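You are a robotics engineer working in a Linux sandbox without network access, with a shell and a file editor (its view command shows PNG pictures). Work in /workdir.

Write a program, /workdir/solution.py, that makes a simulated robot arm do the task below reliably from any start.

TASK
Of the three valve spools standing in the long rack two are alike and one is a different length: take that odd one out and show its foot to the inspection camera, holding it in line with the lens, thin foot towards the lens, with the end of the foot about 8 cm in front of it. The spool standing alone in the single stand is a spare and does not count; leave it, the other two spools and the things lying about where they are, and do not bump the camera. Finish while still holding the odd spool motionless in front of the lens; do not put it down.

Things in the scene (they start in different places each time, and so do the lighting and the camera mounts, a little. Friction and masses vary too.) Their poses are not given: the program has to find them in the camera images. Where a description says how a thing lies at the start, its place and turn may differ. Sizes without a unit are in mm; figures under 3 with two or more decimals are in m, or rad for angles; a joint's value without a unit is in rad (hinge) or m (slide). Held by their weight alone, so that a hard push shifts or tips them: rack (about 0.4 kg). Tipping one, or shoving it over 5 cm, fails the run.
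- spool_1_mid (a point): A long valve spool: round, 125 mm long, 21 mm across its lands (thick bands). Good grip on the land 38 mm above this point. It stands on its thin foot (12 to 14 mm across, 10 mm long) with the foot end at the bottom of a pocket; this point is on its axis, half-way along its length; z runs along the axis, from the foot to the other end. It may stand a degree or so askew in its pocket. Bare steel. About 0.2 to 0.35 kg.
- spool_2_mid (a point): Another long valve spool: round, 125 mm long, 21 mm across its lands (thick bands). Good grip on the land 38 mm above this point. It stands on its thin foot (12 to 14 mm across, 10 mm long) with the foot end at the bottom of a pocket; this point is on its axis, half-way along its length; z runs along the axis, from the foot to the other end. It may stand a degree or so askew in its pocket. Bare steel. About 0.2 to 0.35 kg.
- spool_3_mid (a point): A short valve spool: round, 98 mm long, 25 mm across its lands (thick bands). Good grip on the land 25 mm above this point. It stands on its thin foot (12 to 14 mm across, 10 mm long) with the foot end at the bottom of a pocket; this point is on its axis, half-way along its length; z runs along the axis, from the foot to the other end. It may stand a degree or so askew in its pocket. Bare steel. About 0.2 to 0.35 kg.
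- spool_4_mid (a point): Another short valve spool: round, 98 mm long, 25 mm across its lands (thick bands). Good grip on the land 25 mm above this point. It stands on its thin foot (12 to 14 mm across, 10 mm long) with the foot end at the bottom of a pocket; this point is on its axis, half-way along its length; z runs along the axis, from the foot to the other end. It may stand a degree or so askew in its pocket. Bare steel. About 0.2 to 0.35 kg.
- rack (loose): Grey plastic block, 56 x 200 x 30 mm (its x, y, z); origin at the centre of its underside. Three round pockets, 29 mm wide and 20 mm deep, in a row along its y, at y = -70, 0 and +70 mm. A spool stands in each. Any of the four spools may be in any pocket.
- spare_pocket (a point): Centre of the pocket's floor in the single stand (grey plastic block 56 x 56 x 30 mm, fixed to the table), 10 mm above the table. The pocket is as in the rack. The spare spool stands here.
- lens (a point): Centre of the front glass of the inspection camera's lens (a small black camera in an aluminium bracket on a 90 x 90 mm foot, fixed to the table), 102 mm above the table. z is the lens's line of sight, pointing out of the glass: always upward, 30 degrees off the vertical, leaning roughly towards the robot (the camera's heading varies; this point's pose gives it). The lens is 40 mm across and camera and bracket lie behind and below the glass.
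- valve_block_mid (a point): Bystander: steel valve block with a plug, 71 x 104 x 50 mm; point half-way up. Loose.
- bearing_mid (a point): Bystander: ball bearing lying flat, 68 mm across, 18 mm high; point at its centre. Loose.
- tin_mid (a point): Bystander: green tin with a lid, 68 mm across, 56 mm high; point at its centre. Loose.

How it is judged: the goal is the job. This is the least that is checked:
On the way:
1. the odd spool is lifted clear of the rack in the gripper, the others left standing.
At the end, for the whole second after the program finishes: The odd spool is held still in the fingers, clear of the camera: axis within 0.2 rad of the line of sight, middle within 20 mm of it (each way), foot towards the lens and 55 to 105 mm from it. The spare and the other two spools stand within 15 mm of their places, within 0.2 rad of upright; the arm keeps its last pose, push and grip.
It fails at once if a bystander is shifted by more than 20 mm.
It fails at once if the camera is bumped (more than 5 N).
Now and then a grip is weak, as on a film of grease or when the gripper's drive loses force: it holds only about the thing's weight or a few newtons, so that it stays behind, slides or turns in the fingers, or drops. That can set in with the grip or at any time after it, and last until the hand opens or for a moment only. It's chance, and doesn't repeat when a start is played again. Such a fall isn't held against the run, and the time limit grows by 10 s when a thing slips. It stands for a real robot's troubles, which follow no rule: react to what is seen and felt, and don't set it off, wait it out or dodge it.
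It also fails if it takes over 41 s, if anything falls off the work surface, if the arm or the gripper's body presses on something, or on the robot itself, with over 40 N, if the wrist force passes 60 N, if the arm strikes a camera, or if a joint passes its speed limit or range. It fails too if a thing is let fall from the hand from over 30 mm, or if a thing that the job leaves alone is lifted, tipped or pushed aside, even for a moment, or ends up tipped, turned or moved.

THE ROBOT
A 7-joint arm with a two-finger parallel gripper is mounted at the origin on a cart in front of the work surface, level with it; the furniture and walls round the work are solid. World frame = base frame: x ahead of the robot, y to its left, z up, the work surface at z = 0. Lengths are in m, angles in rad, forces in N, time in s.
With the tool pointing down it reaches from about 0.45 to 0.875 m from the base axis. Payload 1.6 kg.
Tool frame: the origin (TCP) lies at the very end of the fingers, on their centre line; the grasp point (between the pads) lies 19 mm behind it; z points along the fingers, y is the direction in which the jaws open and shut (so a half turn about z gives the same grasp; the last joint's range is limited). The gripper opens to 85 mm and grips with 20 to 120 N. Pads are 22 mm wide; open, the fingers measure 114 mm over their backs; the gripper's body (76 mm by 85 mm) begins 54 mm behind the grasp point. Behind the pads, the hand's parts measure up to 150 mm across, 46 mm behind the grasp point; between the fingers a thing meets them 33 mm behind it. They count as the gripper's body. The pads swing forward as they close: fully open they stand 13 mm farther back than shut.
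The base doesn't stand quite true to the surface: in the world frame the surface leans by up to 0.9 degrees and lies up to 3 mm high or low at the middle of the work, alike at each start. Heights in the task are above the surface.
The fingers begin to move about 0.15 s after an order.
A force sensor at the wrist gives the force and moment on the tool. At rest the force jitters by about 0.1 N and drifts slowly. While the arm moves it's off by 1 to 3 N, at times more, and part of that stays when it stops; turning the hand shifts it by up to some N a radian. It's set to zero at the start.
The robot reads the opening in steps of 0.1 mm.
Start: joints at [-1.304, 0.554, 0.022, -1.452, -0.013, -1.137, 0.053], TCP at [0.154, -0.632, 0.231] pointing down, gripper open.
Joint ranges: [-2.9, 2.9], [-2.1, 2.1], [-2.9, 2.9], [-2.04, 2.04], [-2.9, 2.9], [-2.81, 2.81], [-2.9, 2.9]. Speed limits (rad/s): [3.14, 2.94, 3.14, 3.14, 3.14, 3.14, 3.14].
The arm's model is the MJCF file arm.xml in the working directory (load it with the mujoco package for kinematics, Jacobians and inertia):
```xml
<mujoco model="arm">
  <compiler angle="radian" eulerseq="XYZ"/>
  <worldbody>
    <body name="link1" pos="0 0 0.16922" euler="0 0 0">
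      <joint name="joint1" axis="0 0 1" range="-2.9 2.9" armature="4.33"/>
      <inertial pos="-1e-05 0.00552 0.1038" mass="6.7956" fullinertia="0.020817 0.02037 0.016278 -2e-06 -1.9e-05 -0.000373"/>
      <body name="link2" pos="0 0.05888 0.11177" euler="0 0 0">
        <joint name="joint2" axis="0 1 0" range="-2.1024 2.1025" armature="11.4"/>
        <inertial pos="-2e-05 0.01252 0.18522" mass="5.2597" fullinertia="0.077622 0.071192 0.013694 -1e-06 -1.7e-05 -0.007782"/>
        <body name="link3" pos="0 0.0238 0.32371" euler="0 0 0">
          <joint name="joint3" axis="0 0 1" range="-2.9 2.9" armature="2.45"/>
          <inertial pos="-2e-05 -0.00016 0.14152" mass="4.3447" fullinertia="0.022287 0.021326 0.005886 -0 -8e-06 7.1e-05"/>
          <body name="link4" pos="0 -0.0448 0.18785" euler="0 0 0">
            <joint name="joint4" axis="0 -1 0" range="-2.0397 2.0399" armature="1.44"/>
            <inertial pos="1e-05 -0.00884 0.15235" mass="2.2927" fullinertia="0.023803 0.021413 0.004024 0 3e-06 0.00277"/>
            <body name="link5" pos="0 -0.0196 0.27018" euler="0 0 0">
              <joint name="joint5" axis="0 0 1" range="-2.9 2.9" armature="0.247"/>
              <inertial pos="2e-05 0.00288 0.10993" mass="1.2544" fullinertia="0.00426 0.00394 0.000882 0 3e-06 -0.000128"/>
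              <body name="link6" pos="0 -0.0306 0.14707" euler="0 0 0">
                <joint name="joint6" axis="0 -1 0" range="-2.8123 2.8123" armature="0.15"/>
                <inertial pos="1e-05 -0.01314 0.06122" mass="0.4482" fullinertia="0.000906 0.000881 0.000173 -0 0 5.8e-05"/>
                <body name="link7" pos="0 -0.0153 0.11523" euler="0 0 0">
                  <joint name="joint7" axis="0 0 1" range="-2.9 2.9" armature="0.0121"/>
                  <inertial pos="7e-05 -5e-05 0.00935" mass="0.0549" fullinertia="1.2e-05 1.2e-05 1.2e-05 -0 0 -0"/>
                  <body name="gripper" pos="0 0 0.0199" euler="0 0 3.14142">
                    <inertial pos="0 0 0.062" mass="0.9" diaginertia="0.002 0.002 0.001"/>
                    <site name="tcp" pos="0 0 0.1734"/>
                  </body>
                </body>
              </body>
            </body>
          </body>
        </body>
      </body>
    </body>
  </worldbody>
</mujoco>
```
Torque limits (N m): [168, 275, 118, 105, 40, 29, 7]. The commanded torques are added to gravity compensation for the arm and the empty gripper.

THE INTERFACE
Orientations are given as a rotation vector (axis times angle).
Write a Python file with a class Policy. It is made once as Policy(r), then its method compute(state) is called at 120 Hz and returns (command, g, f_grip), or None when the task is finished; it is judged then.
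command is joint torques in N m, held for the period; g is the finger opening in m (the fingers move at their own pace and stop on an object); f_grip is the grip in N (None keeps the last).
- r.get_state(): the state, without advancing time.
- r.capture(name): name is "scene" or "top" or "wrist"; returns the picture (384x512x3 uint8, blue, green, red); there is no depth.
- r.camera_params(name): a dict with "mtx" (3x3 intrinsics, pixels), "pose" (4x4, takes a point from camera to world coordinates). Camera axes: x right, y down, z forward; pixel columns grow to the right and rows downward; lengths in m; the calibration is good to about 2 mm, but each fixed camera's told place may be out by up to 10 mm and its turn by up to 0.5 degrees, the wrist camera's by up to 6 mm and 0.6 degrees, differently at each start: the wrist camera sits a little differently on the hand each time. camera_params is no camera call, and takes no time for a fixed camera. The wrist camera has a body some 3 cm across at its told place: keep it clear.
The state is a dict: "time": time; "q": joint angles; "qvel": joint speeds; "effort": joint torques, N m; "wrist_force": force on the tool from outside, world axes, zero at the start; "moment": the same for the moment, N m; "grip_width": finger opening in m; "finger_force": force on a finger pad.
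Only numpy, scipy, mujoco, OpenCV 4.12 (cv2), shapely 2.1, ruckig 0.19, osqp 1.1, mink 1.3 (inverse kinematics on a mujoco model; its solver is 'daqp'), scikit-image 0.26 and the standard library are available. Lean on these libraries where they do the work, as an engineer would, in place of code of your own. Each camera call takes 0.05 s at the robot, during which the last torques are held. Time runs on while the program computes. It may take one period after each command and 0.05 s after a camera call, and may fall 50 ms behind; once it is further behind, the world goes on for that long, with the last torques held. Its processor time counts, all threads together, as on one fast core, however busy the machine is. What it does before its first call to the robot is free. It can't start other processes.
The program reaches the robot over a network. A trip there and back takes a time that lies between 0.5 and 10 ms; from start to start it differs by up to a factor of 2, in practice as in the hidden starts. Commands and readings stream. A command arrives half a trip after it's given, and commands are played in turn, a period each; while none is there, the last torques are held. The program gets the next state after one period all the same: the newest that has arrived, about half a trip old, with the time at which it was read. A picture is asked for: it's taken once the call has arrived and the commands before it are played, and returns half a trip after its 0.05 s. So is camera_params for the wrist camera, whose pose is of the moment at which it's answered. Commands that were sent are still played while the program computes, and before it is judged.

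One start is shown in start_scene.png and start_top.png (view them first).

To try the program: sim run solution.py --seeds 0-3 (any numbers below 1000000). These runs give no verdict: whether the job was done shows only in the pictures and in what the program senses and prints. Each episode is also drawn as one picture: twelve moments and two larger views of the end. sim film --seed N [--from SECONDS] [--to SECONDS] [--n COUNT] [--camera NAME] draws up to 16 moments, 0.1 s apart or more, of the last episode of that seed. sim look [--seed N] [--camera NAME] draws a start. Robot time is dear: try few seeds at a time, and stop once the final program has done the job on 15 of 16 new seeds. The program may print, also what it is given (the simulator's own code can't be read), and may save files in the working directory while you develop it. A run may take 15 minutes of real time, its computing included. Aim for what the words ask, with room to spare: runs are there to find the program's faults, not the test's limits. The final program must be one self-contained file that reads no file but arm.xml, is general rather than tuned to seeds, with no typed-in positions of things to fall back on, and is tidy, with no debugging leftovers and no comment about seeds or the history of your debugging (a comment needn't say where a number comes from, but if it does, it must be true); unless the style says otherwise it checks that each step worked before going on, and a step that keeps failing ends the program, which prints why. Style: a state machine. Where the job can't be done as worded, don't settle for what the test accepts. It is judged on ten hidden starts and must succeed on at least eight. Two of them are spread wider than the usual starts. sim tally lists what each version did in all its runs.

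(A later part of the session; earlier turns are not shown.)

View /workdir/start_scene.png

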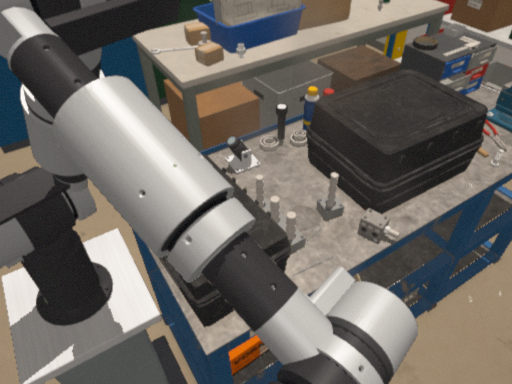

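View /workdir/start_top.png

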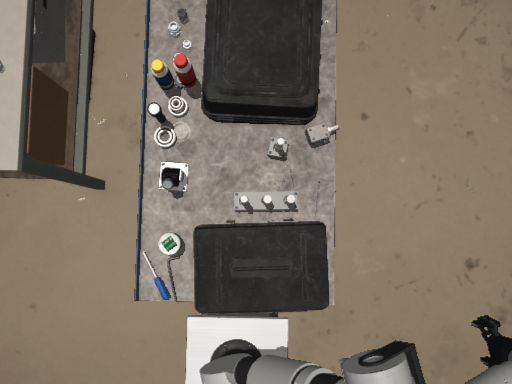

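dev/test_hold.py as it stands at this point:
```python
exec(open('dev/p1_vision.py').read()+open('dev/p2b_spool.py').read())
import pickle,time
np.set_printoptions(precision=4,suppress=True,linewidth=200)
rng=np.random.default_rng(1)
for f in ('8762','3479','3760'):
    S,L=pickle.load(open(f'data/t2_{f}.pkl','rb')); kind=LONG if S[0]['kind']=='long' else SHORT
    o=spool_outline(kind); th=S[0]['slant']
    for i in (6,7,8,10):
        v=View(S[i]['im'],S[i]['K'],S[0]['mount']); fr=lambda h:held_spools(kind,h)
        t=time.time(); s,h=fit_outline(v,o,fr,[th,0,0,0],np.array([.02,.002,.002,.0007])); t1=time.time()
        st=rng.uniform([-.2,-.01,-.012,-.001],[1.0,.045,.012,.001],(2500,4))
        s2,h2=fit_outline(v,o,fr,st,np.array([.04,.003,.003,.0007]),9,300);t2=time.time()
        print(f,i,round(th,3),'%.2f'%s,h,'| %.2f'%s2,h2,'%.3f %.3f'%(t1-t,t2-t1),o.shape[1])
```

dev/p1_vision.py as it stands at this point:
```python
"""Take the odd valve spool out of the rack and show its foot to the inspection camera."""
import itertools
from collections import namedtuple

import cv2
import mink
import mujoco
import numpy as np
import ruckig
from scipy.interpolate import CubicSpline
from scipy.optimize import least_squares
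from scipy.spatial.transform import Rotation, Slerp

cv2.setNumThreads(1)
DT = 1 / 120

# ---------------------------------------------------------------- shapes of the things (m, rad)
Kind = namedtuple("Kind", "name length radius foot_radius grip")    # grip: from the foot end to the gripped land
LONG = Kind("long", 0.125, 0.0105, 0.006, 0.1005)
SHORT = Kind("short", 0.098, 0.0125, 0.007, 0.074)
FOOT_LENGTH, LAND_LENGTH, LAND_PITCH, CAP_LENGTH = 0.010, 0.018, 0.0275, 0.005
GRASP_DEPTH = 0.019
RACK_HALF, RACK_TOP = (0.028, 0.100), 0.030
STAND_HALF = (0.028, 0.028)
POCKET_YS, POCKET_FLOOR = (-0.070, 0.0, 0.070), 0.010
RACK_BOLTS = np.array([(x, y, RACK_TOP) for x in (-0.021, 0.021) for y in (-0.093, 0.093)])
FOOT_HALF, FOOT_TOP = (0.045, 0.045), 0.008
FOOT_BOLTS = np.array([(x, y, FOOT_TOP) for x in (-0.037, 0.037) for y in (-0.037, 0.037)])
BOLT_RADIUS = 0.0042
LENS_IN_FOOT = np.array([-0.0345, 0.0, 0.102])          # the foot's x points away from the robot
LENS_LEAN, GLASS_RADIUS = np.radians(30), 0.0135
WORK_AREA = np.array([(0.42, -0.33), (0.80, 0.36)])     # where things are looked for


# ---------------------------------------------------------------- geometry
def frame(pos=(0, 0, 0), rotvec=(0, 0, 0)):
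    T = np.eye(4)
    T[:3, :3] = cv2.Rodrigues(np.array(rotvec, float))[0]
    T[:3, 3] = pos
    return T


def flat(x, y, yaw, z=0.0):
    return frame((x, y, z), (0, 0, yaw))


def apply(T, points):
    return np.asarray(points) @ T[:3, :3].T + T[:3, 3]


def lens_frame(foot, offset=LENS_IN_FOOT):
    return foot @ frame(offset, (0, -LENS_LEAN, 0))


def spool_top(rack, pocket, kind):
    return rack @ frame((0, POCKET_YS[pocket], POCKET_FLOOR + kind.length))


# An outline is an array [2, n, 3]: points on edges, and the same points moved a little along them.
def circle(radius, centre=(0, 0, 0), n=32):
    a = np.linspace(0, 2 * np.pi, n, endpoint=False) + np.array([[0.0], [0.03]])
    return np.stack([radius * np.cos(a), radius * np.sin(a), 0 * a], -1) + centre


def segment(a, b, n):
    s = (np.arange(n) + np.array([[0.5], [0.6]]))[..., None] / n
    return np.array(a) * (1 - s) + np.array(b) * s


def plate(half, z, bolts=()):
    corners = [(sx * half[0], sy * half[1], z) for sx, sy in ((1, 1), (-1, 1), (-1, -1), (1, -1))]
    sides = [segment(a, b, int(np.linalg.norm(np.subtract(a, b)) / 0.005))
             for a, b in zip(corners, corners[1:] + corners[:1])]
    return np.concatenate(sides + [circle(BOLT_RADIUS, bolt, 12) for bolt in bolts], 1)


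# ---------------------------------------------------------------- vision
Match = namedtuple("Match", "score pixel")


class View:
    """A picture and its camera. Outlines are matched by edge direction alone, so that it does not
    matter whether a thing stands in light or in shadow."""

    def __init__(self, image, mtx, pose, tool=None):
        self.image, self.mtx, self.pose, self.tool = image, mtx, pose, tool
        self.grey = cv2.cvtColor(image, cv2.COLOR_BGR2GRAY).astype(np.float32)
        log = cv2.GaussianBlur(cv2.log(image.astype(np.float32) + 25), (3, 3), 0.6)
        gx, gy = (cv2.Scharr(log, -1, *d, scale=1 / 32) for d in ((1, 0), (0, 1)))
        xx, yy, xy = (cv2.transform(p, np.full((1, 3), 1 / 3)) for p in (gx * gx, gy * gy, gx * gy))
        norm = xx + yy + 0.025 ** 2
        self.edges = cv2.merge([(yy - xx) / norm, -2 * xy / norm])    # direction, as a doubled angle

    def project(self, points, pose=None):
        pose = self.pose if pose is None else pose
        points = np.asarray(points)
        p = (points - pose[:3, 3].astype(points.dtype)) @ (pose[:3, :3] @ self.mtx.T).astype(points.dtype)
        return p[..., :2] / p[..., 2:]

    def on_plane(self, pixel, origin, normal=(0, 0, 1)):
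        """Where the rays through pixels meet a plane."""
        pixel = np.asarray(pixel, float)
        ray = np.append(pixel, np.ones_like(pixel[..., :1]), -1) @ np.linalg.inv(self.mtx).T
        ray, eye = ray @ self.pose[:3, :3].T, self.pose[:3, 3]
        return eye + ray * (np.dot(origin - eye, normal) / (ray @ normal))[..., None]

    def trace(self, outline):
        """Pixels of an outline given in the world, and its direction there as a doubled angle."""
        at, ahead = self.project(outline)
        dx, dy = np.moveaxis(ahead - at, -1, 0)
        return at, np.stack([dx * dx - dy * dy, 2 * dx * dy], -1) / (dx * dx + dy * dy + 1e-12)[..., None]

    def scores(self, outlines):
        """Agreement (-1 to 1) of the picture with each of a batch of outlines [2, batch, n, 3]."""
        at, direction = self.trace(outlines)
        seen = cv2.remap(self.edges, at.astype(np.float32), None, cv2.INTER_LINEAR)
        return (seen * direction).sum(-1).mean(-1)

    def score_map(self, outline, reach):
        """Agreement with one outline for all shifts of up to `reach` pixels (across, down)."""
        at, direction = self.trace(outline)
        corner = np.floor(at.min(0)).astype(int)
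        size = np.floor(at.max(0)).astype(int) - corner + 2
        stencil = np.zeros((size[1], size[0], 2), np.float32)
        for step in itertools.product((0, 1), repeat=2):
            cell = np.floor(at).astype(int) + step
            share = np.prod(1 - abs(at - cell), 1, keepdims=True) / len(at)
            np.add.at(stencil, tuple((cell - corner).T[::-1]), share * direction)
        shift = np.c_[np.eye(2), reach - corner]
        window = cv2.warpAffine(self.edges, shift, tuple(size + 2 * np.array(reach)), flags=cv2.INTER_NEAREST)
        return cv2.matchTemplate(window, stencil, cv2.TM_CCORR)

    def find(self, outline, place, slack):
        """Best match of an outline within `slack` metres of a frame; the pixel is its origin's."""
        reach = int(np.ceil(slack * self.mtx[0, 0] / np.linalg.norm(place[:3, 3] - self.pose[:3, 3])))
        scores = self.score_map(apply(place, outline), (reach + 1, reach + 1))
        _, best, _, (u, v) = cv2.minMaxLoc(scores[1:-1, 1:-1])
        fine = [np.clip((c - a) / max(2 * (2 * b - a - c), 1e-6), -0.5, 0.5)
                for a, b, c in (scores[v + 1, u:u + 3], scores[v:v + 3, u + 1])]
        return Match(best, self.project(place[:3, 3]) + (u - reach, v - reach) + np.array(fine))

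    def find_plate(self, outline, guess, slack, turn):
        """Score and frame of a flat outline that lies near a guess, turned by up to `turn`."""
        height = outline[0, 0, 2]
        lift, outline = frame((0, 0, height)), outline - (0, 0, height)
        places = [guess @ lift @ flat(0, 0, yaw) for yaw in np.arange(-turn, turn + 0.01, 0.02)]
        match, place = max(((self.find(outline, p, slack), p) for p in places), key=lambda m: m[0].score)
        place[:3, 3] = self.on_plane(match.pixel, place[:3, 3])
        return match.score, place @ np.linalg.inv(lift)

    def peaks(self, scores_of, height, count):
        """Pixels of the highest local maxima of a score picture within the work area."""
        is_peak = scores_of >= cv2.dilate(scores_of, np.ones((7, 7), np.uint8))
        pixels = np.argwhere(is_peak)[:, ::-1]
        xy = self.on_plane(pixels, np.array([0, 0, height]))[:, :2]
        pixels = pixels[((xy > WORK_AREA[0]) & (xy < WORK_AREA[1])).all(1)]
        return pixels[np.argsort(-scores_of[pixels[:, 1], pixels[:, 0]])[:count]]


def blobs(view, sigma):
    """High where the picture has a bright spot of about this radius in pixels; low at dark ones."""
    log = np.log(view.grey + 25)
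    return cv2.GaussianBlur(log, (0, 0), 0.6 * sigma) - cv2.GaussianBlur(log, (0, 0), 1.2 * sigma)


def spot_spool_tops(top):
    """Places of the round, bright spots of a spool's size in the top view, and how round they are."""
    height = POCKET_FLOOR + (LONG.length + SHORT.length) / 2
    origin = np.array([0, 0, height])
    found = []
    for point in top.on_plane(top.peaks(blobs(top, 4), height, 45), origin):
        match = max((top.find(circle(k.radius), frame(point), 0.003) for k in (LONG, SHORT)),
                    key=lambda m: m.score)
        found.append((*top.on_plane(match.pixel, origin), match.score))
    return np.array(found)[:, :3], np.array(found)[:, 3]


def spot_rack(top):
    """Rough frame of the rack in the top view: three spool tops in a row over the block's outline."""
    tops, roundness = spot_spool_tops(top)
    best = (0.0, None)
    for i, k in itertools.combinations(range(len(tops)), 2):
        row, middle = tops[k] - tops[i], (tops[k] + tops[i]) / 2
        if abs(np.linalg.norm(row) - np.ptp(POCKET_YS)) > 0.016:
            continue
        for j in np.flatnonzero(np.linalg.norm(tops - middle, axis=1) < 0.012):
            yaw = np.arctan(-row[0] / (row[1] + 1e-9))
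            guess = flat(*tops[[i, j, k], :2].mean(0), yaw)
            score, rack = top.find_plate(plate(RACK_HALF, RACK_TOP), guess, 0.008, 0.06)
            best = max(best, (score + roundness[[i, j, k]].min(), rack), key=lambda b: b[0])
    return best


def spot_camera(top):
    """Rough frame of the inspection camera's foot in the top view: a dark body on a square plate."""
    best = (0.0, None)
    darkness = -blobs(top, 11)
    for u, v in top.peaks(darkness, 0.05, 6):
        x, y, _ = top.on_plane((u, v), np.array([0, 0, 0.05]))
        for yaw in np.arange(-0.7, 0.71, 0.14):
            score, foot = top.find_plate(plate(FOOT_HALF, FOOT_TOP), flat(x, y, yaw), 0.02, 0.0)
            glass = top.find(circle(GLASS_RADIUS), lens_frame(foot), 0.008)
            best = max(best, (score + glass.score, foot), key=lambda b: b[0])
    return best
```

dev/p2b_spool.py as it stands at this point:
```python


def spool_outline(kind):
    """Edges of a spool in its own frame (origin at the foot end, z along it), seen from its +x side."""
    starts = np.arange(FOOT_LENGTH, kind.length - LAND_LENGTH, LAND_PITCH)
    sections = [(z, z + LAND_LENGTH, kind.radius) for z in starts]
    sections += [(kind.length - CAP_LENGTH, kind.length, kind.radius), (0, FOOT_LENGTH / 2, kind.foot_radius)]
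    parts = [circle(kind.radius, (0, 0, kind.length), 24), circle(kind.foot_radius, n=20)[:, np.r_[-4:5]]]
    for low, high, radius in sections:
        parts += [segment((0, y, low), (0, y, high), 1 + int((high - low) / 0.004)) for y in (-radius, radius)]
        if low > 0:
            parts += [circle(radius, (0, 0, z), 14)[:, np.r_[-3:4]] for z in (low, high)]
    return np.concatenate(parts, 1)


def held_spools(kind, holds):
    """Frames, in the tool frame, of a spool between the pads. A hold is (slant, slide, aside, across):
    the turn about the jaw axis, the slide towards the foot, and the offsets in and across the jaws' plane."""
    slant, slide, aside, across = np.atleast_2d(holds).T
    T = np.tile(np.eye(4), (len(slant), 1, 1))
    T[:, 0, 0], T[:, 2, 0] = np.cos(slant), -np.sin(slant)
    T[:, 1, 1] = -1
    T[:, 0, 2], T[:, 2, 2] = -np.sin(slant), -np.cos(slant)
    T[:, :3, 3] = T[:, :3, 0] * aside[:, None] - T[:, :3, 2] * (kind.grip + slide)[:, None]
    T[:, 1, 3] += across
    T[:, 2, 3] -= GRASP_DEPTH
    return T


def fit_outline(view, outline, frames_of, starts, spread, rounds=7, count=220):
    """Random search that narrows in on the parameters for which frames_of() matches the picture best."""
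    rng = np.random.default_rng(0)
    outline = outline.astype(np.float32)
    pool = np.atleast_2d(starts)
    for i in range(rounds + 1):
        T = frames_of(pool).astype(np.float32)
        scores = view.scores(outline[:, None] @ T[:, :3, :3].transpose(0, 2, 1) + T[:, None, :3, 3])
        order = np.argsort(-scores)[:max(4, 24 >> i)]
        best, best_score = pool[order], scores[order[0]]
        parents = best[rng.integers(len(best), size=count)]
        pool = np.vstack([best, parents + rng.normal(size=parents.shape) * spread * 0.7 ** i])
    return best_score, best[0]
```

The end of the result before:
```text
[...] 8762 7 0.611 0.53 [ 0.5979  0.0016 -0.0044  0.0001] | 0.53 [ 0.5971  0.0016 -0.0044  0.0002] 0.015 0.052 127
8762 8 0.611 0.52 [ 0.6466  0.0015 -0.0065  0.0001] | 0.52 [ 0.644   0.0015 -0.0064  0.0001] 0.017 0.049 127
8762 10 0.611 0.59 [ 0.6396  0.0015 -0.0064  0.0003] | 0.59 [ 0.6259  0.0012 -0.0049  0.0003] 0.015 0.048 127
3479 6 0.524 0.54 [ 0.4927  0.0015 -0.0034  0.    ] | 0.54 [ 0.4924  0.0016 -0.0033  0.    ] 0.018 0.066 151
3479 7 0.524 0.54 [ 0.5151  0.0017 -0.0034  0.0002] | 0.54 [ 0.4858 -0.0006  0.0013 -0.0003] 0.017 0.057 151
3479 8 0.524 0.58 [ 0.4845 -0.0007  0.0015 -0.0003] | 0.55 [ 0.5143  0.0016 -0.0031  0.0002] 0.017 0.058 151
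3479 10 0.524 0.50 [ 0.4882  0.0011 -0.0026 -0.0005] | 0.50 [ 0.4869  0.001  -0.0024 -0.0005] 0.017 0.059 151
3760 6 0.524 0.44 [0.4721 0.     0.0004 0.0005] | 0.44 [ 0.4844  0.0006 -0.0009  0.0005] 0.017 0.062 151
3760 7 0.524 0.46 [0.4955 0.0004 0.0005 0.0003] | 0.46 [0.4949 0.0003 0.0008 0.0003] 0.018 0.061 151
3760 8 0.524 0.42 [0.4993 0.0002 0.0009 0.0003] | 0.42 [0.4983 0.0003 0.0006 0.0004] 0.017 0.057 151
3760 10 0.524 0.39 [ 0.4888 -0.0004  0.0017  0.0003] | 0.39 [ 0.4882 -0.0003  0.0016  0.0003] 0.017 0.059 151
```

```bash
cd /workdir; cat > dev/test_hold2.py <<'E'
exec(open('dev/p1_vision.py').read()+open('dev/p2b_spool.py').read())
import pickle,time
np.set_printoptions(precision=4,suppress=True,linewidth=200)
for pw in (0,1,2):
  R=[]
  for f in ('8762','3479','3760'):
    S,L=pickle.load(open(f'data/t2_{f}.pkl','rb')); kind=LONG if S[0]['kind']=='long' else SHORT
    o=spool_outline(kind); th=S[0]['slant']
    for i in (6,7,8,10):
        v=View(S[i]['im'],S[i]['K'],S[0]['mount']); fr=lambda h:held_spools(kind,h)
        log = cv2.GaussianBlur(cv2.log(v.image.astype(np.float32) + 25), (3, 3), 0.6)
        e=sum((cv2.Scharr(log, -1, *d, scale=1 / 32)**2).mean(2) for d in ((1, 0), (0, 1)))+1e-7
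        v.edges*=((e/cv2.dilate(e,np.ones((3,3))))**(pw/2))[...,None]
        s,h=fit_outline(v,o,fr,[th,0,0,0],np.array([.02,.002,.002,.0007]),9)
        R.append(np.r_[s,h-[th,0,0,0]])
  R=np.array(R); print(pw); print(R if pw==2 else '',R.mean(0),R.std(0))
E
python dev/test_hold2.py
```

```text
0
 [ 0.4987 -0.0192  0.0009 -0.0023  0.0001] [0.0588 0.0246 0.0008 0.003  0.0003]
1
 [ 0.38   -0.0294  0.0001 -0.0004 -0.    ] [0.0517 0.0135 0.0007 0.0023 0.0002]
2
[[ 0.3072 -0.0294  0.      0.0001 -0.0004]
 [ 0.3461 -0.0287  0.0002 -0.0002 -0.0003]
 [ 0.3424 -0.0315  0.      0.0001  0.    ]
 [ 0.3675  0.0181  0.0008 -0.0042 -0.    ]
 [ 0.3584 -0.0335 -0.0009  0.0019 -0.0003]
 [ 0.3883 -0.0337 -0.0004  0.0012 -0.0001]
 [ 0.4037 -0.0317 -0.0004  0.0012 -0.0001]
 [ 0.3071 -0.0328 -0.0004  0.0011 -0.    ]
 [ 0.2802 -0.0243  0.001  -0.0019  0.0006]
 [ 0.2922 -0.034  -0.0006  0.002   0.    ]
 [ 0.2684 -0.0366 -0.0006  0.0019 -0.    ]
 [ 0.2438 -0.032  -0.0003  0.0014  0.    ]] [ 0.3255 -0.0275 -0.0001  0.0004 -0.    ] [0.0478 0.0141 0.0005 0.0018 0.0002]
```

```bash
cd /workdir; python - <<'E'
s=open('dev/p1_vision.py').read()
s=s.replace('''        self.edges = cv2.merge([(yy - xx) / norm, -2 * xy / norm])    # direction, as a doubled angle
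''','''        self.edges = cv2.merge([(yy - xx) / norm, -2 * xy / norm])    # direction, as a doubled angle
        energy = xx + yy + 1e-7
        self.crests = self.edges * np.sqrt(energy / cv2.dilate(energy, np.ones((3, 3))))[..., None]
''').replace('seen = cv2.remap(self.edges,','seen = cv2.remap(self.crests,')
s=s.replace('''WORK_AREA = np.array([(0.42, -0.33), (0.80, 0.36)])     # where things are looked for
''','''
# ---------------------------------------------------------------- the cell
WORK_AREA = np.array([(0.42, -0.33), (0.80, 0.36)])     # where things are looked for
KEEP_OUT = [((0.315, -0.055), (0.145, 0.205), 0.155),   # fixed furniture: centre, half size, height
            ((0.960, -0.040), (0.200, 0.175), 0.210),
            ((0.880, 0.230), (0.110, 0.060), 0.170)]
''')
s=s.replace("GRASP_DEPTH = 0.019\n","")
s=s.replace('''

# ---------------------------------------------------------------- geometry''','''
# ---------------------------------------------------------------- the job
GRASP_DEPTH, PAD_HALF = 0.019, 0.011
OPENING, GRIP_FORCE, SPOOL_MASS = 0.045, 80.0, 0.27
VIEW_HEIGHT = 0.24                                      # of the finger tips, when looking down
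CARRY_HEIGHT = 0.175                                    # of the spool's foot
STAND_OFF = 0.080
SEEN = 0.2                                              # least score of a spool's outline
MAX_TRIES = 5                                           # of any one state


# ---------------------------------------------------------------- geometry''')
open('dev/p1_vision.py','w').write(s)

s=open('dev/p2b_spool.py').read()
s=s[:s.index('def fit_outline')]+'''def free_spools(kind, ends, eye):
    """Frames of a spool that lies between two ends (foot xyz, top xyz), with x towards a point."""
    foot, top = np.atleast_2d(ends)[:, :3], np.atleast_2d(ends)[:, 3:]
    z = unit(top - foot)
    y = unit(np.cross(z, eye - foot))
    T = np.tile(np.eye(4), (len(z), 1, 1))
    T[:, :3] = np.stack([np.cross(y, z), y, z, (foot + top - kind.length * z) / 2], -1)
    return T


def spool_scores(view, outline, frames):
    T = frames.astype(np.float32)
    return view.scores(outline[:, None].astype(np.float32) @ T[:, :3, :3].transpose(0, 2, 1) + T[:, None, :3, 3])


def maximise(scores_of, starts, spread, rounds=8, count=240):
    """Random search that narrows in on the parameters with the best score."""
    rng = np.random.default_rng(0)
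    pool = np.atleast_2d(starts)
    for i in range(rounds + 1):
        scores = scores_of(pool)
        order = np.argsort(-scores)[:max(4, 32 >> i)]
        best, best_score = pool[order], scores[order[0]]
        parents = best[rng.integers(len(best), size=count)]
        pool = np.vstack([best, parents + rng.normal(size=parents.shape) * spread * 0.7 ** i])
    return best_score, best[0]


def fit_hold(view, kind, starts, spread):
    """Score and hold of the spool in the fingers, from a wrist view."""
    outline = spool_outline(kind)
    return maximise(lambda holds: spool_scores(view, outline, view.tool @ held_spools(kind, holds)), starts, spread)


def fit_ends(views, kind, starts, spread):
    """Score and ends of a free spool, from one view or more."""
    outline = spool_outline(kind)

    def scores_of(ends):
        return np.mean([spool_scores(v, outline, free_spools(kind, ends, v.pose[:3, 3])) for v in views], 0)
    return maximise(scores_of, starts, spread)


def spot_fallen(before, after, kind):
    """Score and ends of a spool that lies in a top view where there was none in an earlier one."""
    outline, eye = spool_outline(kind), after.pose[:3, 3]
    change = np.log(after.grey + 25) - np.log(before.grey + 25)
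    change = cv2.GaussianBlur(abs(change - np.median(change)), (0, 0), 1.5)
    pixels = np.argwhere(change >= min(0.08, change.max()))[:, ::-1]
    middles = after.on_plane(pixels, np.array([0, 0, kind.radius]))
    middles = middles[np.argsort(np.linalg.norm(middles[:, :2] - WORK_AREA.mean(0), axis=1))[:2500]]
    rng = np.random.default_rng(0)
    middles = middles[rng.integers(len(middles), size=8000)]
    headings = rng.uniform(0, 2 * np.pi, len(middles))
    half = kind.length / 2 * np.c_[np.cos(headings), np.sin(headings), 0 * headings]

    def scores_of(ends):
        frames = free_spools(kind, ends, eye)
        return spool_scores(after, outline, frames) - np.maximum(spool_scores(before, outline, frames), 0)
    return maximise(scores_of, np.c_[middles - half, middles + half], np.array([0.006, 0.006, 0] * 2))
'''
open('dev/p2b_spool.py','w').write(s)
s=open('dev/p1_vision.py').read()
s=s.replace('''def lens_frame(''','''def unit(vectors):
    return vectors / np.linalg.norm(vectors, axis=-1, keepdims=True)


def raised(T, height):
    return frame((0, 0, height)) @ T


def looking_down(place, x, y, yaw=0.0):
    """Tool frame that points down from above a place."""
    return place @ flat(x, y, yaw, VIEW_HEIGHT) @ frame(rotvec=(np.pi, 0, 0))


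def lens_frame(''')
open('dev/p1_vision.py','w').write(s)
E
cat > dev/p4_policy.py <<'E'


# ---------------------------------------------------------------- state machine
class GiveUp(Exception):
    """The job cannot go on; the message says why."""


class Policy:
    """Each state is a generator that yields joint torques and returns the next state.

    survey > find_lens > find_odd_spool > approach > grasp > lift > show > check > end
    After a slip:  (put_back >) release > approach,  or show again.   After a drop:  search > approach.
    """

    def __init__(self, r):
        self.robot, self.arm = r, Arm()
        self.state = r.get_state()
        self.q = self.home = self.state["q"]        # joint set-point
        self.opening = 0.085
        self.top_view = self.scene = self.spare = self.ready = None
        self.kind = self.pocket = self.obstacles = None
        self.ends = None                            # foot and top of the odd spool, while it is not held
        self.hold = None                            # how it sits in the fingers, while it is held
        self.planned_hold = self.grasp_tool = self.held_width = None
        self.in_rack, self.has_slipped = True, False
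        self.tries = Counter()
        self.steps = self.run()

    def compute(self, state):
        self.state = state
        torque = next(self.steps, None)
        if torque is None:
            return None
        if self.hold is not None:
            torque = torque + self.arm.load_torque(state["q"], SPOOL_MASS)
        return torque, self.opening, GRIP_FORCE

    def run(self):
        step = self.survey
        try:
            while step is not None:
                self.tries[step.__name__] += 1
                if self.tries[step.__name__] > MAX_TRIES:
                    raise GiveUp(f"step '{step.__name__}' keeps failing")
                step = yield from step()
        except GiveUp as reason:
            self.say(f"Gave up: {reason}.")

    def say(self, text):
        print(f"{self.state['time']:5.1f} s  {text}")

    def because(self, reason, step):
        self.say(f"{reason}; next: {step.__name__}")
        return step

    # ------------------------------------------------------------ states
    def survey(self):
        """Find the rack, the inspection camera and the spare roughly, from above."""
        yield from self.wait(0.02)
        top = self.top_view = self.look("top")
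        rack_score, rack = spot_rack(top)
        foot_score, foot = spot_camera(top)
        if min(rack_score, foot_score) < 0.7:
            return self.because("rack or inspection camera not seen from above", self.survey)
        _, self.spare = spot_spare(top, rack)
        self.scene = Scene(np.linalg.inv(top.tool) @ self.robot.camera_params("wrist")["pose"], rack, foot)
        return self.find_lens

    def find_lens(self):
        shift = 0.02 * (self.tries["find_lens"] - 1)
        yield from self.travel(looking_down(self.scene.foot, -0.04 + shift, shift * np.sign(np.cos(157 * shift))))
        self.ready = self.q
        if not self.scene.note_camera(self.look()):
            return self.because("lens not seen", self.find_lens)
        return self.find_odd_spool

    def find_odd_spool(self):
        """Look at the rack with the hand turned two ways, and pick the row of kinds that fits best."""
        scene, shift = self.scene, 0.025 * (self.tries["find_odd_spool"] - 1)
        looks = []
        for x, y, yaw in ((0.03 + shift, 0, 0), (0.06 + shift, -0.03, np.pi / 2)):
            yield from self.travel(looking_down(scene.rack, x, y, yaw))
            view = self.look()
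            looks.append((view, scene.match_spools(view)))
        if any(matches is None for _, matches in looks):
            return self.because("rack not seen", self.find_odd_spool)
        rows = [(pocket, [odd if i == pocket else other for i in range(3)])
                for odd, other in ((LONG, SHORT), (SHORT, LONG)) for pocket in range(3)]
        scores = [sum(matches[i, kind].score for _, matches in looks for i, kind in enumerate(kinds))
                  for _, kinds in rows]
        second, best = np.argsort(scores)[-2:]
        if scores[best] - scores[second] < 0.3:
            return self.because("the spools' lengths are unclear", self.find_odd_spool)
        self.pocket, scene.kinds = rows[best]
        self.kind = scene.kinds[self.pocket]
        for view, matches in looks:
            scene.note(view, "top", {i: matches[i, kind] for i, kind in enumerate(scene.kinds)})
        if scene.solve() > 1.5:
            raise GiveUp("the wrist camera's views disagree")
        self.obstacles = self.list_obstacles()
        self.ends = self.pocket_ends()
        self.say(f"the odd spool is the {self.kind.name} one in pocket {self.pocket + 1}")
        return self.approach

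    def approach(self):
        """Hover over the spool, look again, and lower the open fingers round it."""
        self.opening = OPENING
        roll, self.planned_hold = self.plan_grasp()
        tool = self.tool_for(self.free_spool(), roll, self.planned_hold)
        yield from self.travel(raised(tool, max(0.065, 0.155 - tool[2, 3])), self.spool_balls())
        undisturbed = self.tries["approach"] == 1 or not self.in_rack
        spread = [0.001, 0.001, 0, 0.002, 0.002, 0] if undisturbed else [0.002, 0.002, 0, 0.008, 0.008, 0]
        score, ends = fit_ends([self.look()], self.kind, self.ends, np.array(spread))
        if score >= SEEN:
            self.ends = ends
        elif not undisturbed:
            return self.because("the spool is not in its pocket", self.search)
        self.grasp_tool = self.tool_for(self.free_spool(), roll, self.planned_hold)
        yield from self.slide(raised(self.grasp_tool, self.tool()[2, 3] - self.grasp_tool[2, 3]), 0.1)
        yield from self.slide(self.grasp_tool, 0.09, force=6)
        if self.tool()[2, 3] - self.grasp_tool[2, 3] > 0.005:
            return self.because("the hand met something on the way down", self.release)
        return self.grasp

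    def grasp(self):
        self.opening = 0.0
        yield from self.fingers_settle()
        self.held_width = self.state["grip_width"]
        if not -0.0055 < self.held_width - 2 * self.kind.radius < 0.0005:
            return self.because(f"the fingers closed to {1000 * self.held_width:.1f} mm", self.release)
        if self.grip_is_weak():
            return self.because("the grip is weak", self.release)
        score, hold = fit_hold(self.look(), self.kind, self.planned_hold, np.array([0.04, 0.003, 0.003, 0.0007]))
        if score < SEEN:
            return self.because("the spool is not seen in the fingers", self.release)
        self.hold, self.has_slipped = hold, False
        return self.lift

    def lift(self):
        """Try the grip with a short lift that keeps the foot in its pocket, then lift clear of everything."""
        start = self.tool()
        yield from self.slide(raised(start, 0.012), 0.06, force=20)
        if self.check_hold() != "firm":
            yield from self.slide(start, 0.04, force=8)
            return self.because("the spool slipped as it was lifted", self.release)
        height = CARRY_HEIGHT - self.held_spool()[2, 3]
        arrived = yield from self.slide(raised(self.tool(), height), 0.25, force=15, stop=self.grip_changed)
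        self.in_rack = False
        verdict = self.check_hold()
        if verdict == "firm" and not arrived:
            raise GiveUp("the spool is caught on something")
        return self.show if verdict == "firm" else self.after_slip(verdict)

    def show(self):
        tool = self.plan_show(self.hold)
        if tool is None:
            return self.because("the spool cannot be shown as it is held", self.put_back)
        yield from self.travel(tool, seed=self.ready, speed=0.4)
        return self.check

    def check(self):
        """See that the spool stays still in the fingers, and where it is against the lens."""
        for pause in (0.0, 0.4):
            yield from self.wait(pause)
            view = self.look()
            verdict = self.check_hold(view)
            if verdict != "firm":
                return self.after_slip(verdict)
        glass = view.find(circle(GLASS_RADIUS), self.scene.lens, 0.008)
        if self.scene.note(view, "lens", {0: glass}):
            self.scene.solve()
        spool = np.linalg.inv(self.scene.lens) @ self.held_spool()
        tilt, distance = np.arccos(min(spool[2, 2], 1.0)), spool[2, 3]
        off_line = np.linalg.norm(apply(spool, (0, 0, self.kind.length / 2))[:2])
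        report = f"foot {1000 * distance:.0f} mm from the lens, {1000 * off_line:.1f} mm and {tilt:.3f} rad off its line"
        if tilt > 0.05 or off_line > 0.005 or abs(distance - STAND_OFF) > 0.006:
            return self.because(report, self.show)
        self.say(f"Done: {report}.")
        return None

    def after_slip(self, verdict):
        """A spool that shifted once and still sits well is aimed anew; otherwise it needs a new grip."""
        if verdict == "lost":
            return self.because("the spool fell", self.search)
        _, slide, aside, _ = self.hold - self.planned_hold
        usable = verdict == "shifted" and not self.has_slipped and slide < 0.015 and abs(aside) < 0.008
        self.has_slipped = True
        return self.because(f"the grip is not firm ({verdict})", self.show if usable else self.put_back)

    def put_back(self):
        """Stand the spool in its pocket again."""
        pocket = self.scene.rack @ frame((0, POCKET_YS[self.pocket], POCKET_FLOOR))
        roll = self.plan_put_back(pocket)
        if roll is None:
            return self.because("no room to put the spool back as it is held", self.show)
        yield from self.travel(raised(self.tool_for(pocket, roll, self.hold), CARRY_HEIGHT - POCKET_FLOOR), speed=0.25)
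        for _ in range(4):
            yield from self.slide(raised(self.tool_for(pocket, roll, self.hold), RACK_TOP), 0.15, force=8)
            verdict = self.check_hold()
            if verdict == "lost":
                return self.because("the spool fell", self.search)
            if np.linalg.norm(self.held_spool()[:2, 3] - pocket[:2, 3]) < 0.002:
                break
        for aside in (0, 0.003, -0.003, 0.006, -0.006):
            seated = self.tool_for(pocket, roll, self.hold + (0, 0, aside, 0))
            yield from self.slide(raised(seated, self.tool()[2, 3] - seated[2, 3]), 0.05)
            yield from self.slide(raised(seated, -0.003), 0.035, force=5)
            if self.tool()[2, 3] - seated[2, 3] < 0.005:
                self.ends, self.in_rack = self.pocket_ends(), True
                return self.release
            yield from self.slide(raised(self.tool(), 0.005), 0.05)
        yield from self.slide(raised(self.tool(), CARRY_HEIGHT - self.held_spool()[2, 3]), 0.15)
        return self.because("the spool does not go into its pocket", self.put_back)

    def release(self):
        self.opening, self.hold = OPENING, None
        yield from self.fingers_settle()
        yield from self.slide(raised(self.tool(), max(0.065, 0.155 - self.tool()[2, 3])), 0.15)
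        return self.approach if self.in_rack else self.search

    def search(self):
        """Clear the top camera's view, spot the fallen spool, and measure it with the wrist camera."""
        self.opening, self.hold = 0.085, None
        yield from self.slide(raised(self.tool(), max(0.01, VIEW_HEIGHT - self.tool()[2, 3])), 0.3)
        yield from self.travel(self.arm.tool(self.home), seed=self.home)
        score, ends = spot_fallen(self.top_view, self.look("top"), self.kind)
        if score < SEEN:
            self.ends, self.in_rack = self.pocket_ends(), True
            return self.because("no spool lies on the surface", self.approach)
        middle = (ends[:3] + ends[3:]) / 2
        views = []
        for y in (-0.05, 0.05):
            yield from self.travel(looking_down(flat(max(middle[0], 0.52), middle[1], 0), -0.04, y), seed=self.ready)
            views.append(self.look())
        rng = np.random.default_rng(0)
        near = ends + np.tile(rng.normal(size=(1500, 3)) * (0.01, 0.01, 0), 2) + rng.normal(size=(1500, 6)) * 0.003
        score, self.ends = max((fit_ends(views, self.kind, starts, np.full(6, 0.004))
                                for starts in (near, np.roll(near, 3, 1))), key=lambda fit: fit[0])
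        if score < SEEN:
            return self.because("the fallen spool is not seen from near", self.search)
        self.in_rack = False
        return self.approach

    # ------------------------------------------------------------ planning
    def list_obstacles(self):
        scene = self.scene
        spare = self.spare[:3, 3]
        parts = [walls(flat(*centre, 0), half, height) for centre, half, height in KEEP_OUT]
        parts += [walls(scene.rack, RACK_HALF, RACK_TOP, 0.01), walls(scene.foot, FOOT_HALF, FOOT_TOP),
                  walls(self.spare, np.add(STAND_HALF, 0.008), RACK_TOP),
                  rod(spare + (0, 0, RACK_TOP), spare + (0, 0, self.kind.length), 0.025),
                  rod(apply(scene.foot, (0, 0, 0.035)), apply(scene.lens, (0, 0, -0.025)), 0.04)]
        parts += [rod(top * (1, 1, 0) + (0, 0, RACK_TOP), top - (0, 0, 0.005), scene.kinds[i].radius)
                  for i, top in enumerate(scene.points["top"]) if i != self.pocket]
        return np.concatenate(parts)

    def pocket_ends(self):
        top = self.scene.points["top"][self.pocket]
        return np.append(top - self.scene.rack[:3, 2] * self.kind.length, top)

    def spool_balls(self):
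        return rod(self.ends[:3], self.ends[3:], self.kind.radius)

    def free_spool(self):
        """Frame of the spool that is to be grasped: x points ahead if it stands, and up if it lies."""
        return free_spools(self.kind, self.ends, np.array([100, 0, 0] if self.in_rack else [0, 0, 100]))[0]

    def held_spool(self):
        return self.tool() @ held_spools(self.kind, self.hold)[0]

    def tool_for(self, spool, roll, hold):
        return spool @ flat(0, 0, roll) @ np.linalg.inv(held_spools(self.kind, hold)[0])

    def best_tool(self, tools, costs, opening, heights):
        """Index of the cheapest tool frame that is clear of things, and within reach at some heights above it."""
        tools, boxes = np.array(tools), hand_boxes(opening, self.scene.mount)
        room = np.min([clearance(raised(tools, h), boxes, self.obstacles) for h in heights[:-1] or heights], 0)
        for i in np.argsort(costs - np.minimum(room, 0.02)):
            if room[i] > 0 and all(self.arm.joints(raised(tools[i], h), self.ready) is not None for h in heights):
                return i
        return None

    def plan_show(self, hold):
        """Tool frame that shows the spool in a hold, or None if there is none."""
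        target = self.scene.lens @ frame((0, 0, STAND_OFF))
        rolls = np.radians([0, -20, 20, -45, 45])
        tools = [self.tool_for(target, roll, hold) for roll in rolls]
        best = self.best_tool(tools, 0.005 * abs(rolls), 2 * self.kind.radius, [0])
        return None if best is None else tools[best]

    def plan_grasp(self):
        """Roll about the spool and hold for the grasp. The fingers take the spool at a slant, since the arm
        cannot fold far enough to point along the line of sight of a near lens."""
        spool = self.free_spool()
        if self.in_rack:
            holds = [np.array([slant, 0, 0, 0]) for slant in np.radians(np.arange(20, 51, 5))]
            rolls, best_slant = np.radians(np.arange(-110, 111, 10)), np.radians(30)
        else:
            holds = [self.hold_above_surface(spool, slant, slide)
                     for slant in np.radians([50, 60, 70, 80, 90]) for slide in (-LAND_PITCH, 0)]
            rolls, best_slant = [0.0], np.radians(60)
        holds = [hold for hold in holds if self.plan_show(hold - (0.06, 0, 0, 0)) is not None]
        options = list(itertools.product(rolls, holds))
        costs = np.array([0.01 * abs(hold[0] - best_slant) + 0.001 * abs(roll) for roll, hold in options])
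        tools = [self.tool_for(spool, roll, hold) for roll, hold in options]
        best = self.best_tool(tools, costs, OPENING, [0, 0.04, CARRY_HEIGHT]) if options else None
        if best is None:
            raise GiveUp("there is no room or reach to grasp the spool")
        return options[best]

    def hold_above_surface(self, spool, slant, slide):
        """The hold on a lying spool that keeps the finger tips just off the surface."""
        tool = np.linalg.inv(self.scene.surface) @ self.tool_for(spool, 0, (slant, slide, 0, 0))
        lowest = tool[2, 3] - PAD_HALF * abs(tool[2, 0])
        return np.array([slant, slide, min(0.0, lowest - 0.003), 0])

    def plan_put_back(self, pocket):
        rolls = np.radians(np.arange(-140, 141, 10))
        tools = [self.tool_for(pocket, roll, self.hold) for roll in rolls]
        best = self.best_tool(tools, 0.002 * abs(rolls), OPENING, [0, 0.04, CARRY_HEIGHT])
        return None if best is None else rolls[best]

    def plan_path(self, goal, also_avoid):
        """Joint knots to a goal, arched as high as it takes to pass over things."""
        if self.obstacles is None:
            return [self.q, goal]
        obstacles = np.concatenate([self.obstacles, *also_avoid])
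        centres, halves = hand_boxes(self.state["grip_width"], self.scene.mount)
        if self.hold is not None:
            along = np.linspace((0, 0, 0.01), (0, 0, self.kind.length - 0.01), 5)
            centres = np.vstack([centres, apply(held_spools(self.kind, self.hold)[0], along)])
            halves = np.vstack([halves, np.full((5, 3), 0.013)])
        between = (self.q + goal) / 2
        for arch in (0, 0.03, 0.06, 0.1, 0.15):
            middle = self.arm.joints(raised(self.arm.tool(between), arch), between) if arch else between
            if middle is not None:
                path = CubicSpline([0, 0.5, 1], [self.q, middle, goal])(np.linspace(0, 1, 25))
                room = clearance(np.array([self.arm.tool(q) for q in path]), (centres, halves), obstacles)
                if room.min() > min(0.02, room[0], room[-1]) - 0.005:
                    return [self.q, middle, goal]
        raise GiveUp("there is no free path for the hand")

    # ------------------------------------------------------------ sensing
    def tool(self):
        return self.arm.tool(self.q)

    def look(self, camera="wrist"):
        image = self.robot.capture(camera)
        params = self.robot.camera_params(camera)
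        tool = self.arm.tool(self.robot.get_state()["q"])
        return View(image, params["mtx"], tool @ self.scene.mount if camera == "wrist" else params["pose"], tool)

    def grip_is_weak(self):
        return self.state["finger_force"] < 0.5 * GRIP_FORCE

    def grip_changed(self):
        return self.grip_is_weak() or abs(self.state["grip_width"] - self.held_width) > 0.004

    def check_hold(self, view=None):
        """Measure the hold again, and call it firm, shifted, weak or lost."""
        if self.state["grip_width"] < 0.006:
            return "lost"
        view = view or self.look()
        score, hold = fit_hold(view, self.kind, self.hold, np.array([0.02, 0.002, 0.002, 0.0005]))
        if score < SEEN or self.pixels_moved(view, hold) > 2:
            starts = np.random.default_rng(0).uniform((-0.5, -0.035, -0.02, -0.001), (1.7, 0.05, 0.012, 0.001), (5000, 4))
            score, hold = fit_hold(view, self.kind, np.vstack([hold, starts]), np.array([0.04, 0.003, 0.003, 0.0005]))
        if score < 0.75 * SEEN:
            return "lost" if self.grip_changed() else "firm"
        shifted = self.pixels_moved(view, hold) > 5
        if shifted:
            self.hold, self.held_width = hold, self.state["grip_width"]
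        return "weak" if self.grip_is_weak() else "shifted" if shifted else "firm"

    def pixels_moved(self, view, hold):
        ends = [view.project(apply(view.tool @ T, [(0, 0, 0), (0, 0, self.kind.length)]))
                for T in held_spools(self.kind, [self.hold, hold])]
        return abs(ends[0] - ends[1]).max()

    # ------------------------------------------------------------ moving
    def wait(self, seconds):
        """Hold the set-point, and end on a nil torque, which is safe to keep while looking and computing."""
        for _ in range(round(seconds / DT)):
            yield self.arm.torque(self.state, self.q, np.zeros(7), np.zeros(7))
        self.arm.integral[:] = 0
        yield np.zeros(7)

    def fingers_settle(self):
        recent = deque(maxlen=15)
        for tick in range(round(2.0 / DT)):
            yield self.arm.torque(self.state, self.q, np.zeros(7), np.zeros(7))
            recent.append(self.state["grip_width"])
            if tick * DT > 0.45 and np.ptp(recent) < 0.0003:
                break
        yield from self.wait(0.0)

    def follow(self, knots, speed, force, stop):
        """Move along joint knots; false if the wrist force changed by over `force`, or stop() came true."""
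        yield from self.wait(DT)
        rest, halted = self.state["wrist_force"], False

        def must_halt():
            nonlocal halted
            halted = np.linalg.norm(self.state["wrist_force"] - rest) > force or stop()
            return halted
        for self.q, qvel, qacc in self.arm.motion(knots, speed, must_halt):
            yield self.arm.torque(self.state, self.q, qvel, qacc)
        yield from self.wait(0.1)
        return not halted

    def slide(self, tool, speed, force=25, stop=lambda: False):
        """Straight move of the tool."""
        knots = self.arm.line(self.q, tool)
        if knots is None:
            raise GiveUp("a straight move leaves the arm's reach")
        return (yield from self.follow(knots, speed, force, stop))

    def travel(self, tool, *also_avoid, seed=None, speed=0.7):
        """Free move of the tool. It ends early if a held spool is felt to slip."""
        goal = self.arm.joints(tool, self.q if seed is None else seed)
        if goal is None:
            goal = self.arm.joints(tool, self.ready) if self.ready is not None else None
        if goal is None:
            raise GiveUp("a pose is out of the arm's reach")
        watching = self.hold is not None and not self.grip_changed()

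        def slipping():
            return watching and self.grip_changed()
        arrived = yield from self.follow(self.plan_path(goal, also_avoid), speed, 20, slipping)
        if not arrived and np.linalg.norm(self.state["wrist_force"]) > 15:
            raise GiveUp("the hand ran into something")
E
sed -i 's/from collections import namedtuple/from collections import Counter, deque, namedtuple/' dev/p1_vision.py
sed -i 's/shift \* np.sign(np.cos(157 \* shift))/shift/' dev/p4_policy.py
cat dev/p1_vision.py dev/p2_scene.py dev/p2b_spool.py dev/p3_arm.py dev/p4_policy.py > solution.py
cat > dev/dbg.py <<'E'


import pickle
np.set_printoptions(precision=4,suppress=True,linewidth=200)
_P=Policy; _fh=fit_hold; _fe=fit_ends; _sf=spot_fallen
def fit_hold(*a):
    r=_fh(*a); print('      hold %.2f'%r[0],r[1]); return r
def fit_ends(*a):
    r=_fe(*a); print('      ends %.2f'%r[0],r[1],(r[1]-np.atleast_2d(a[2])[0])); return r
def spot_fallen(*a):
    r=_sf(*a); print('      fallen %.2f'%r[0],r[1]); return r
class Policy(_P):
    def __init__(s,r):
        s.shots=[]; s.log=[]; super().__init__(r)
    def look(s,camera='wrist'):
        v=super().look(camera); s.shots.append(dict(name=camera,im=v.image,K=v.mtx,pose=v.pose,tcp=v.tool,t=s.state['time'],hold=s.hold)); return v
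    def plan_grasp(s):
        r=super().plan_grasp(); t=s.tool_for(s.free_spool(),*r)
        print('      plan roll %.0f'%np.degrees(r[0]),r[1],'room',clearance(t[None],hand_boxes(OPENING,s.scene.mount),s.obstacles),'lens',s.scene.lens[:3,3],(s.scene.x*s.scene.spread)[:9]); return r
    def compute(s,st):
        o=super().compute(st)
        s.log.append(np.r_[st['time'],s.q,st['q'],st['wrist_force'],st['moment'],st['grip_width'],st['finger_force']])
        if o is None:
            n='data/r_%d.pkl'%(s.shots[0]['im'].sum()%100000); print('     ',n)
            pickle.dump((s.shots,np.array(s.log),dict(kind=s.kind and s.kind.name,mount=s.scene.mount,lens=s.scene.lens)),open(n,'wb'))
        return o
E
cat solution.py dev/dbg.py > dev/run.py; sim run dev/run.py --seeds 3-6
```

```text
seed 3: ran (14.1 s, 0.57 s of it while the program computed)
  peaks (forces smoothed over 0.04 s; joint_speed as a share of its limit): {'wrist_N': 6.93, 'joint_speed': 0.61}
  printed:
      5.4 s  the odd spool is the short one in pocket 3
          plan roll 40 [0.5236 0.     0.     0.    ] room [0.0235] lens [0.4877 0.1998 0.1021] [-0.     -0.0006 -0.0001  0.0005  0.0001  0.      0.      0.0003  0.0003]
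          ends 0.41 [ 0.5459 -0.0446  0.01    0.5494 -0.0433  0.108 ] [-0.0006 -0.0002  0.      0.0029  0.0011  0.    ]
          hold 0.39 [0.5289 0.0008 0.0011 0.0008]
          hold 0.45 [ 0.5265  0.0013 -0.      0.0008]
          hold 0.42 [0.5248 0.0009 0.001  0.0008]
          hold 0.31 [ 0.5316  0.0013 -0.0002  0.0007]
          hold 0.31 [ 0.5313  0.0013 -0.0002  0.0007]
     12.7 s  Done: foot 79 mm from the lens, 2.5 mm and 0.006 rad off its line.
          data/r_35444.pkl
seed 4: ran (14.13 s, 0.52 s of it while the program computed)
  peaks (forces smoothed over 0.04 s; joint_speed as a share of its limit): {'wrist_N': 5.34, 'joint_speed': 0.61}
  printed:
      5.1 s  the odd spool is the long one in pocket 2
          plan roll -50 [0.5236 0.     0.     0.    ] room [0.0224] lens [0.5698 0.0801 0.1015] [-0.0003 -0.0002 -0.0017  0.0009  0.0002  0.0001 -0.0007  0.0013  0.0015]
          ends 0.44 [ 0.6059 -0.1776  0.0091  0.6096 -0.1825  0.1341] [-0.0017  0.0001  0.      0.0018 -0.0046  0.    ]
          hold 0.42 [ 0.5333  0.0064 -0.003   0.0005]
          hold 0.44 [ 0.53    0.0064 -0.003   0.0006]
          hold 0.47 [ 0.5323  0.0066 -0.0033  0.0006]
          hold 0.38 [ 0.5233  0.0062 -0.003   0.0005]
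          hold 0.39 [ 0.5249  0.0063 -0.0031  0.0005]
     12.7 s  Done: foot 81 mm from the lens, 0.4 mm and 0.003 rad off its line.
          data/r_58514.pkl
seed 5: ran (14.66 s, 0.56 s of it while the program computed)
  peaks (forces smoothed over 0.04 s; joint_speed as a share of its limit): {'wrist_N': 5.65, 'joint_speed': 0.61}
  printed:
      5.3 s  the odd spool is the long one in pocket 1
          plan roll -50 [0.5236 0.     0.     0.    ] room [0.0253] lens [0.5632 0.1676 0.1018] [-0.0011  0.0019 -0.0005 -0.0015 -0.0008 -0.0001 -0.0004  0.0014  0.0004]
          ends 0.49 [ 0.5426 -0.2415  0.0092  0.5468 -0.2451  0.1342] [-0.0025 -0.0027  0.      0.0016 -0.0062  0.    ]
          hold 0.41 [ 0.5286  0.0055 -0.0025  0.0004]
          hold 0.43 [ 0.5232  0.0056 -0.0028  0.0007]
          hold 0.49 [ 0.5277  0.0057 -0.0028  0.0007]
          hold 0.36 [ 0.5311  0.0059 -0.0032  0.0008]
          hold 0.36 [ 0.5304  0.0059 -0.0032  0.0008]
     13.2 s  Done: foot 79 mm from the lens, 0.4 mm and 0.005 rad off its line.
          data/r_628.pkl
seed 6: ran (13.62 s, 0.55 s of it while the program computed)
  peaks (forces smoothed over 0.04 s; joint_speed as a share of its limit): {'wrist_N': 4.93, 'joint_speed': 0.61}
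  printed:
      4.8 s  the odd spool is the short one in pocket 2
          plan roll 20 [0.6109 0.     0.     0.    ] room [0.0049] lens [ 0.5359 -0.2072  0.1019] [-0.002  -0.0016  0.0007  0.0028  0.0017  0.0007  0.0005  0.0034  0.0013]
          ends 0.56 [0.5095 0.1071 0.011  0.5118 0.1066 0.109 ] [0.0006 0.0009 0.     0.0028 0.0007 0.    ]
          hold 0.40 [0.5976 0.0005 0.0004 0.0006]
          hold 0.41 [0.5928 0.0007 0.0003 0.0005]
          hold 0.44 [0.6006 0.0008 0.0003 0.0005]
          hold 0.42 [ 0.5993  0.0009 -0.0003  0.0005]
          hold 0.41 [ 0.5991  0.0008 -0.0002  0.0004]
     12.3 s  Done: foot 80 mm from the lens, 0.4 mm and 0.001 rad off its line.
          data/r_36150.pkl
seed 3 drawn, picture: /workdir/pics/film_9_3.png
seed 4 drawn, picture: /workdir/pics/film_9_4.png
seed 5 drawn, picture: /workdir/pics/film_9_5.png
seed 6 drawn, picture: /workdir/pics/film_9_6.png
4 run
```

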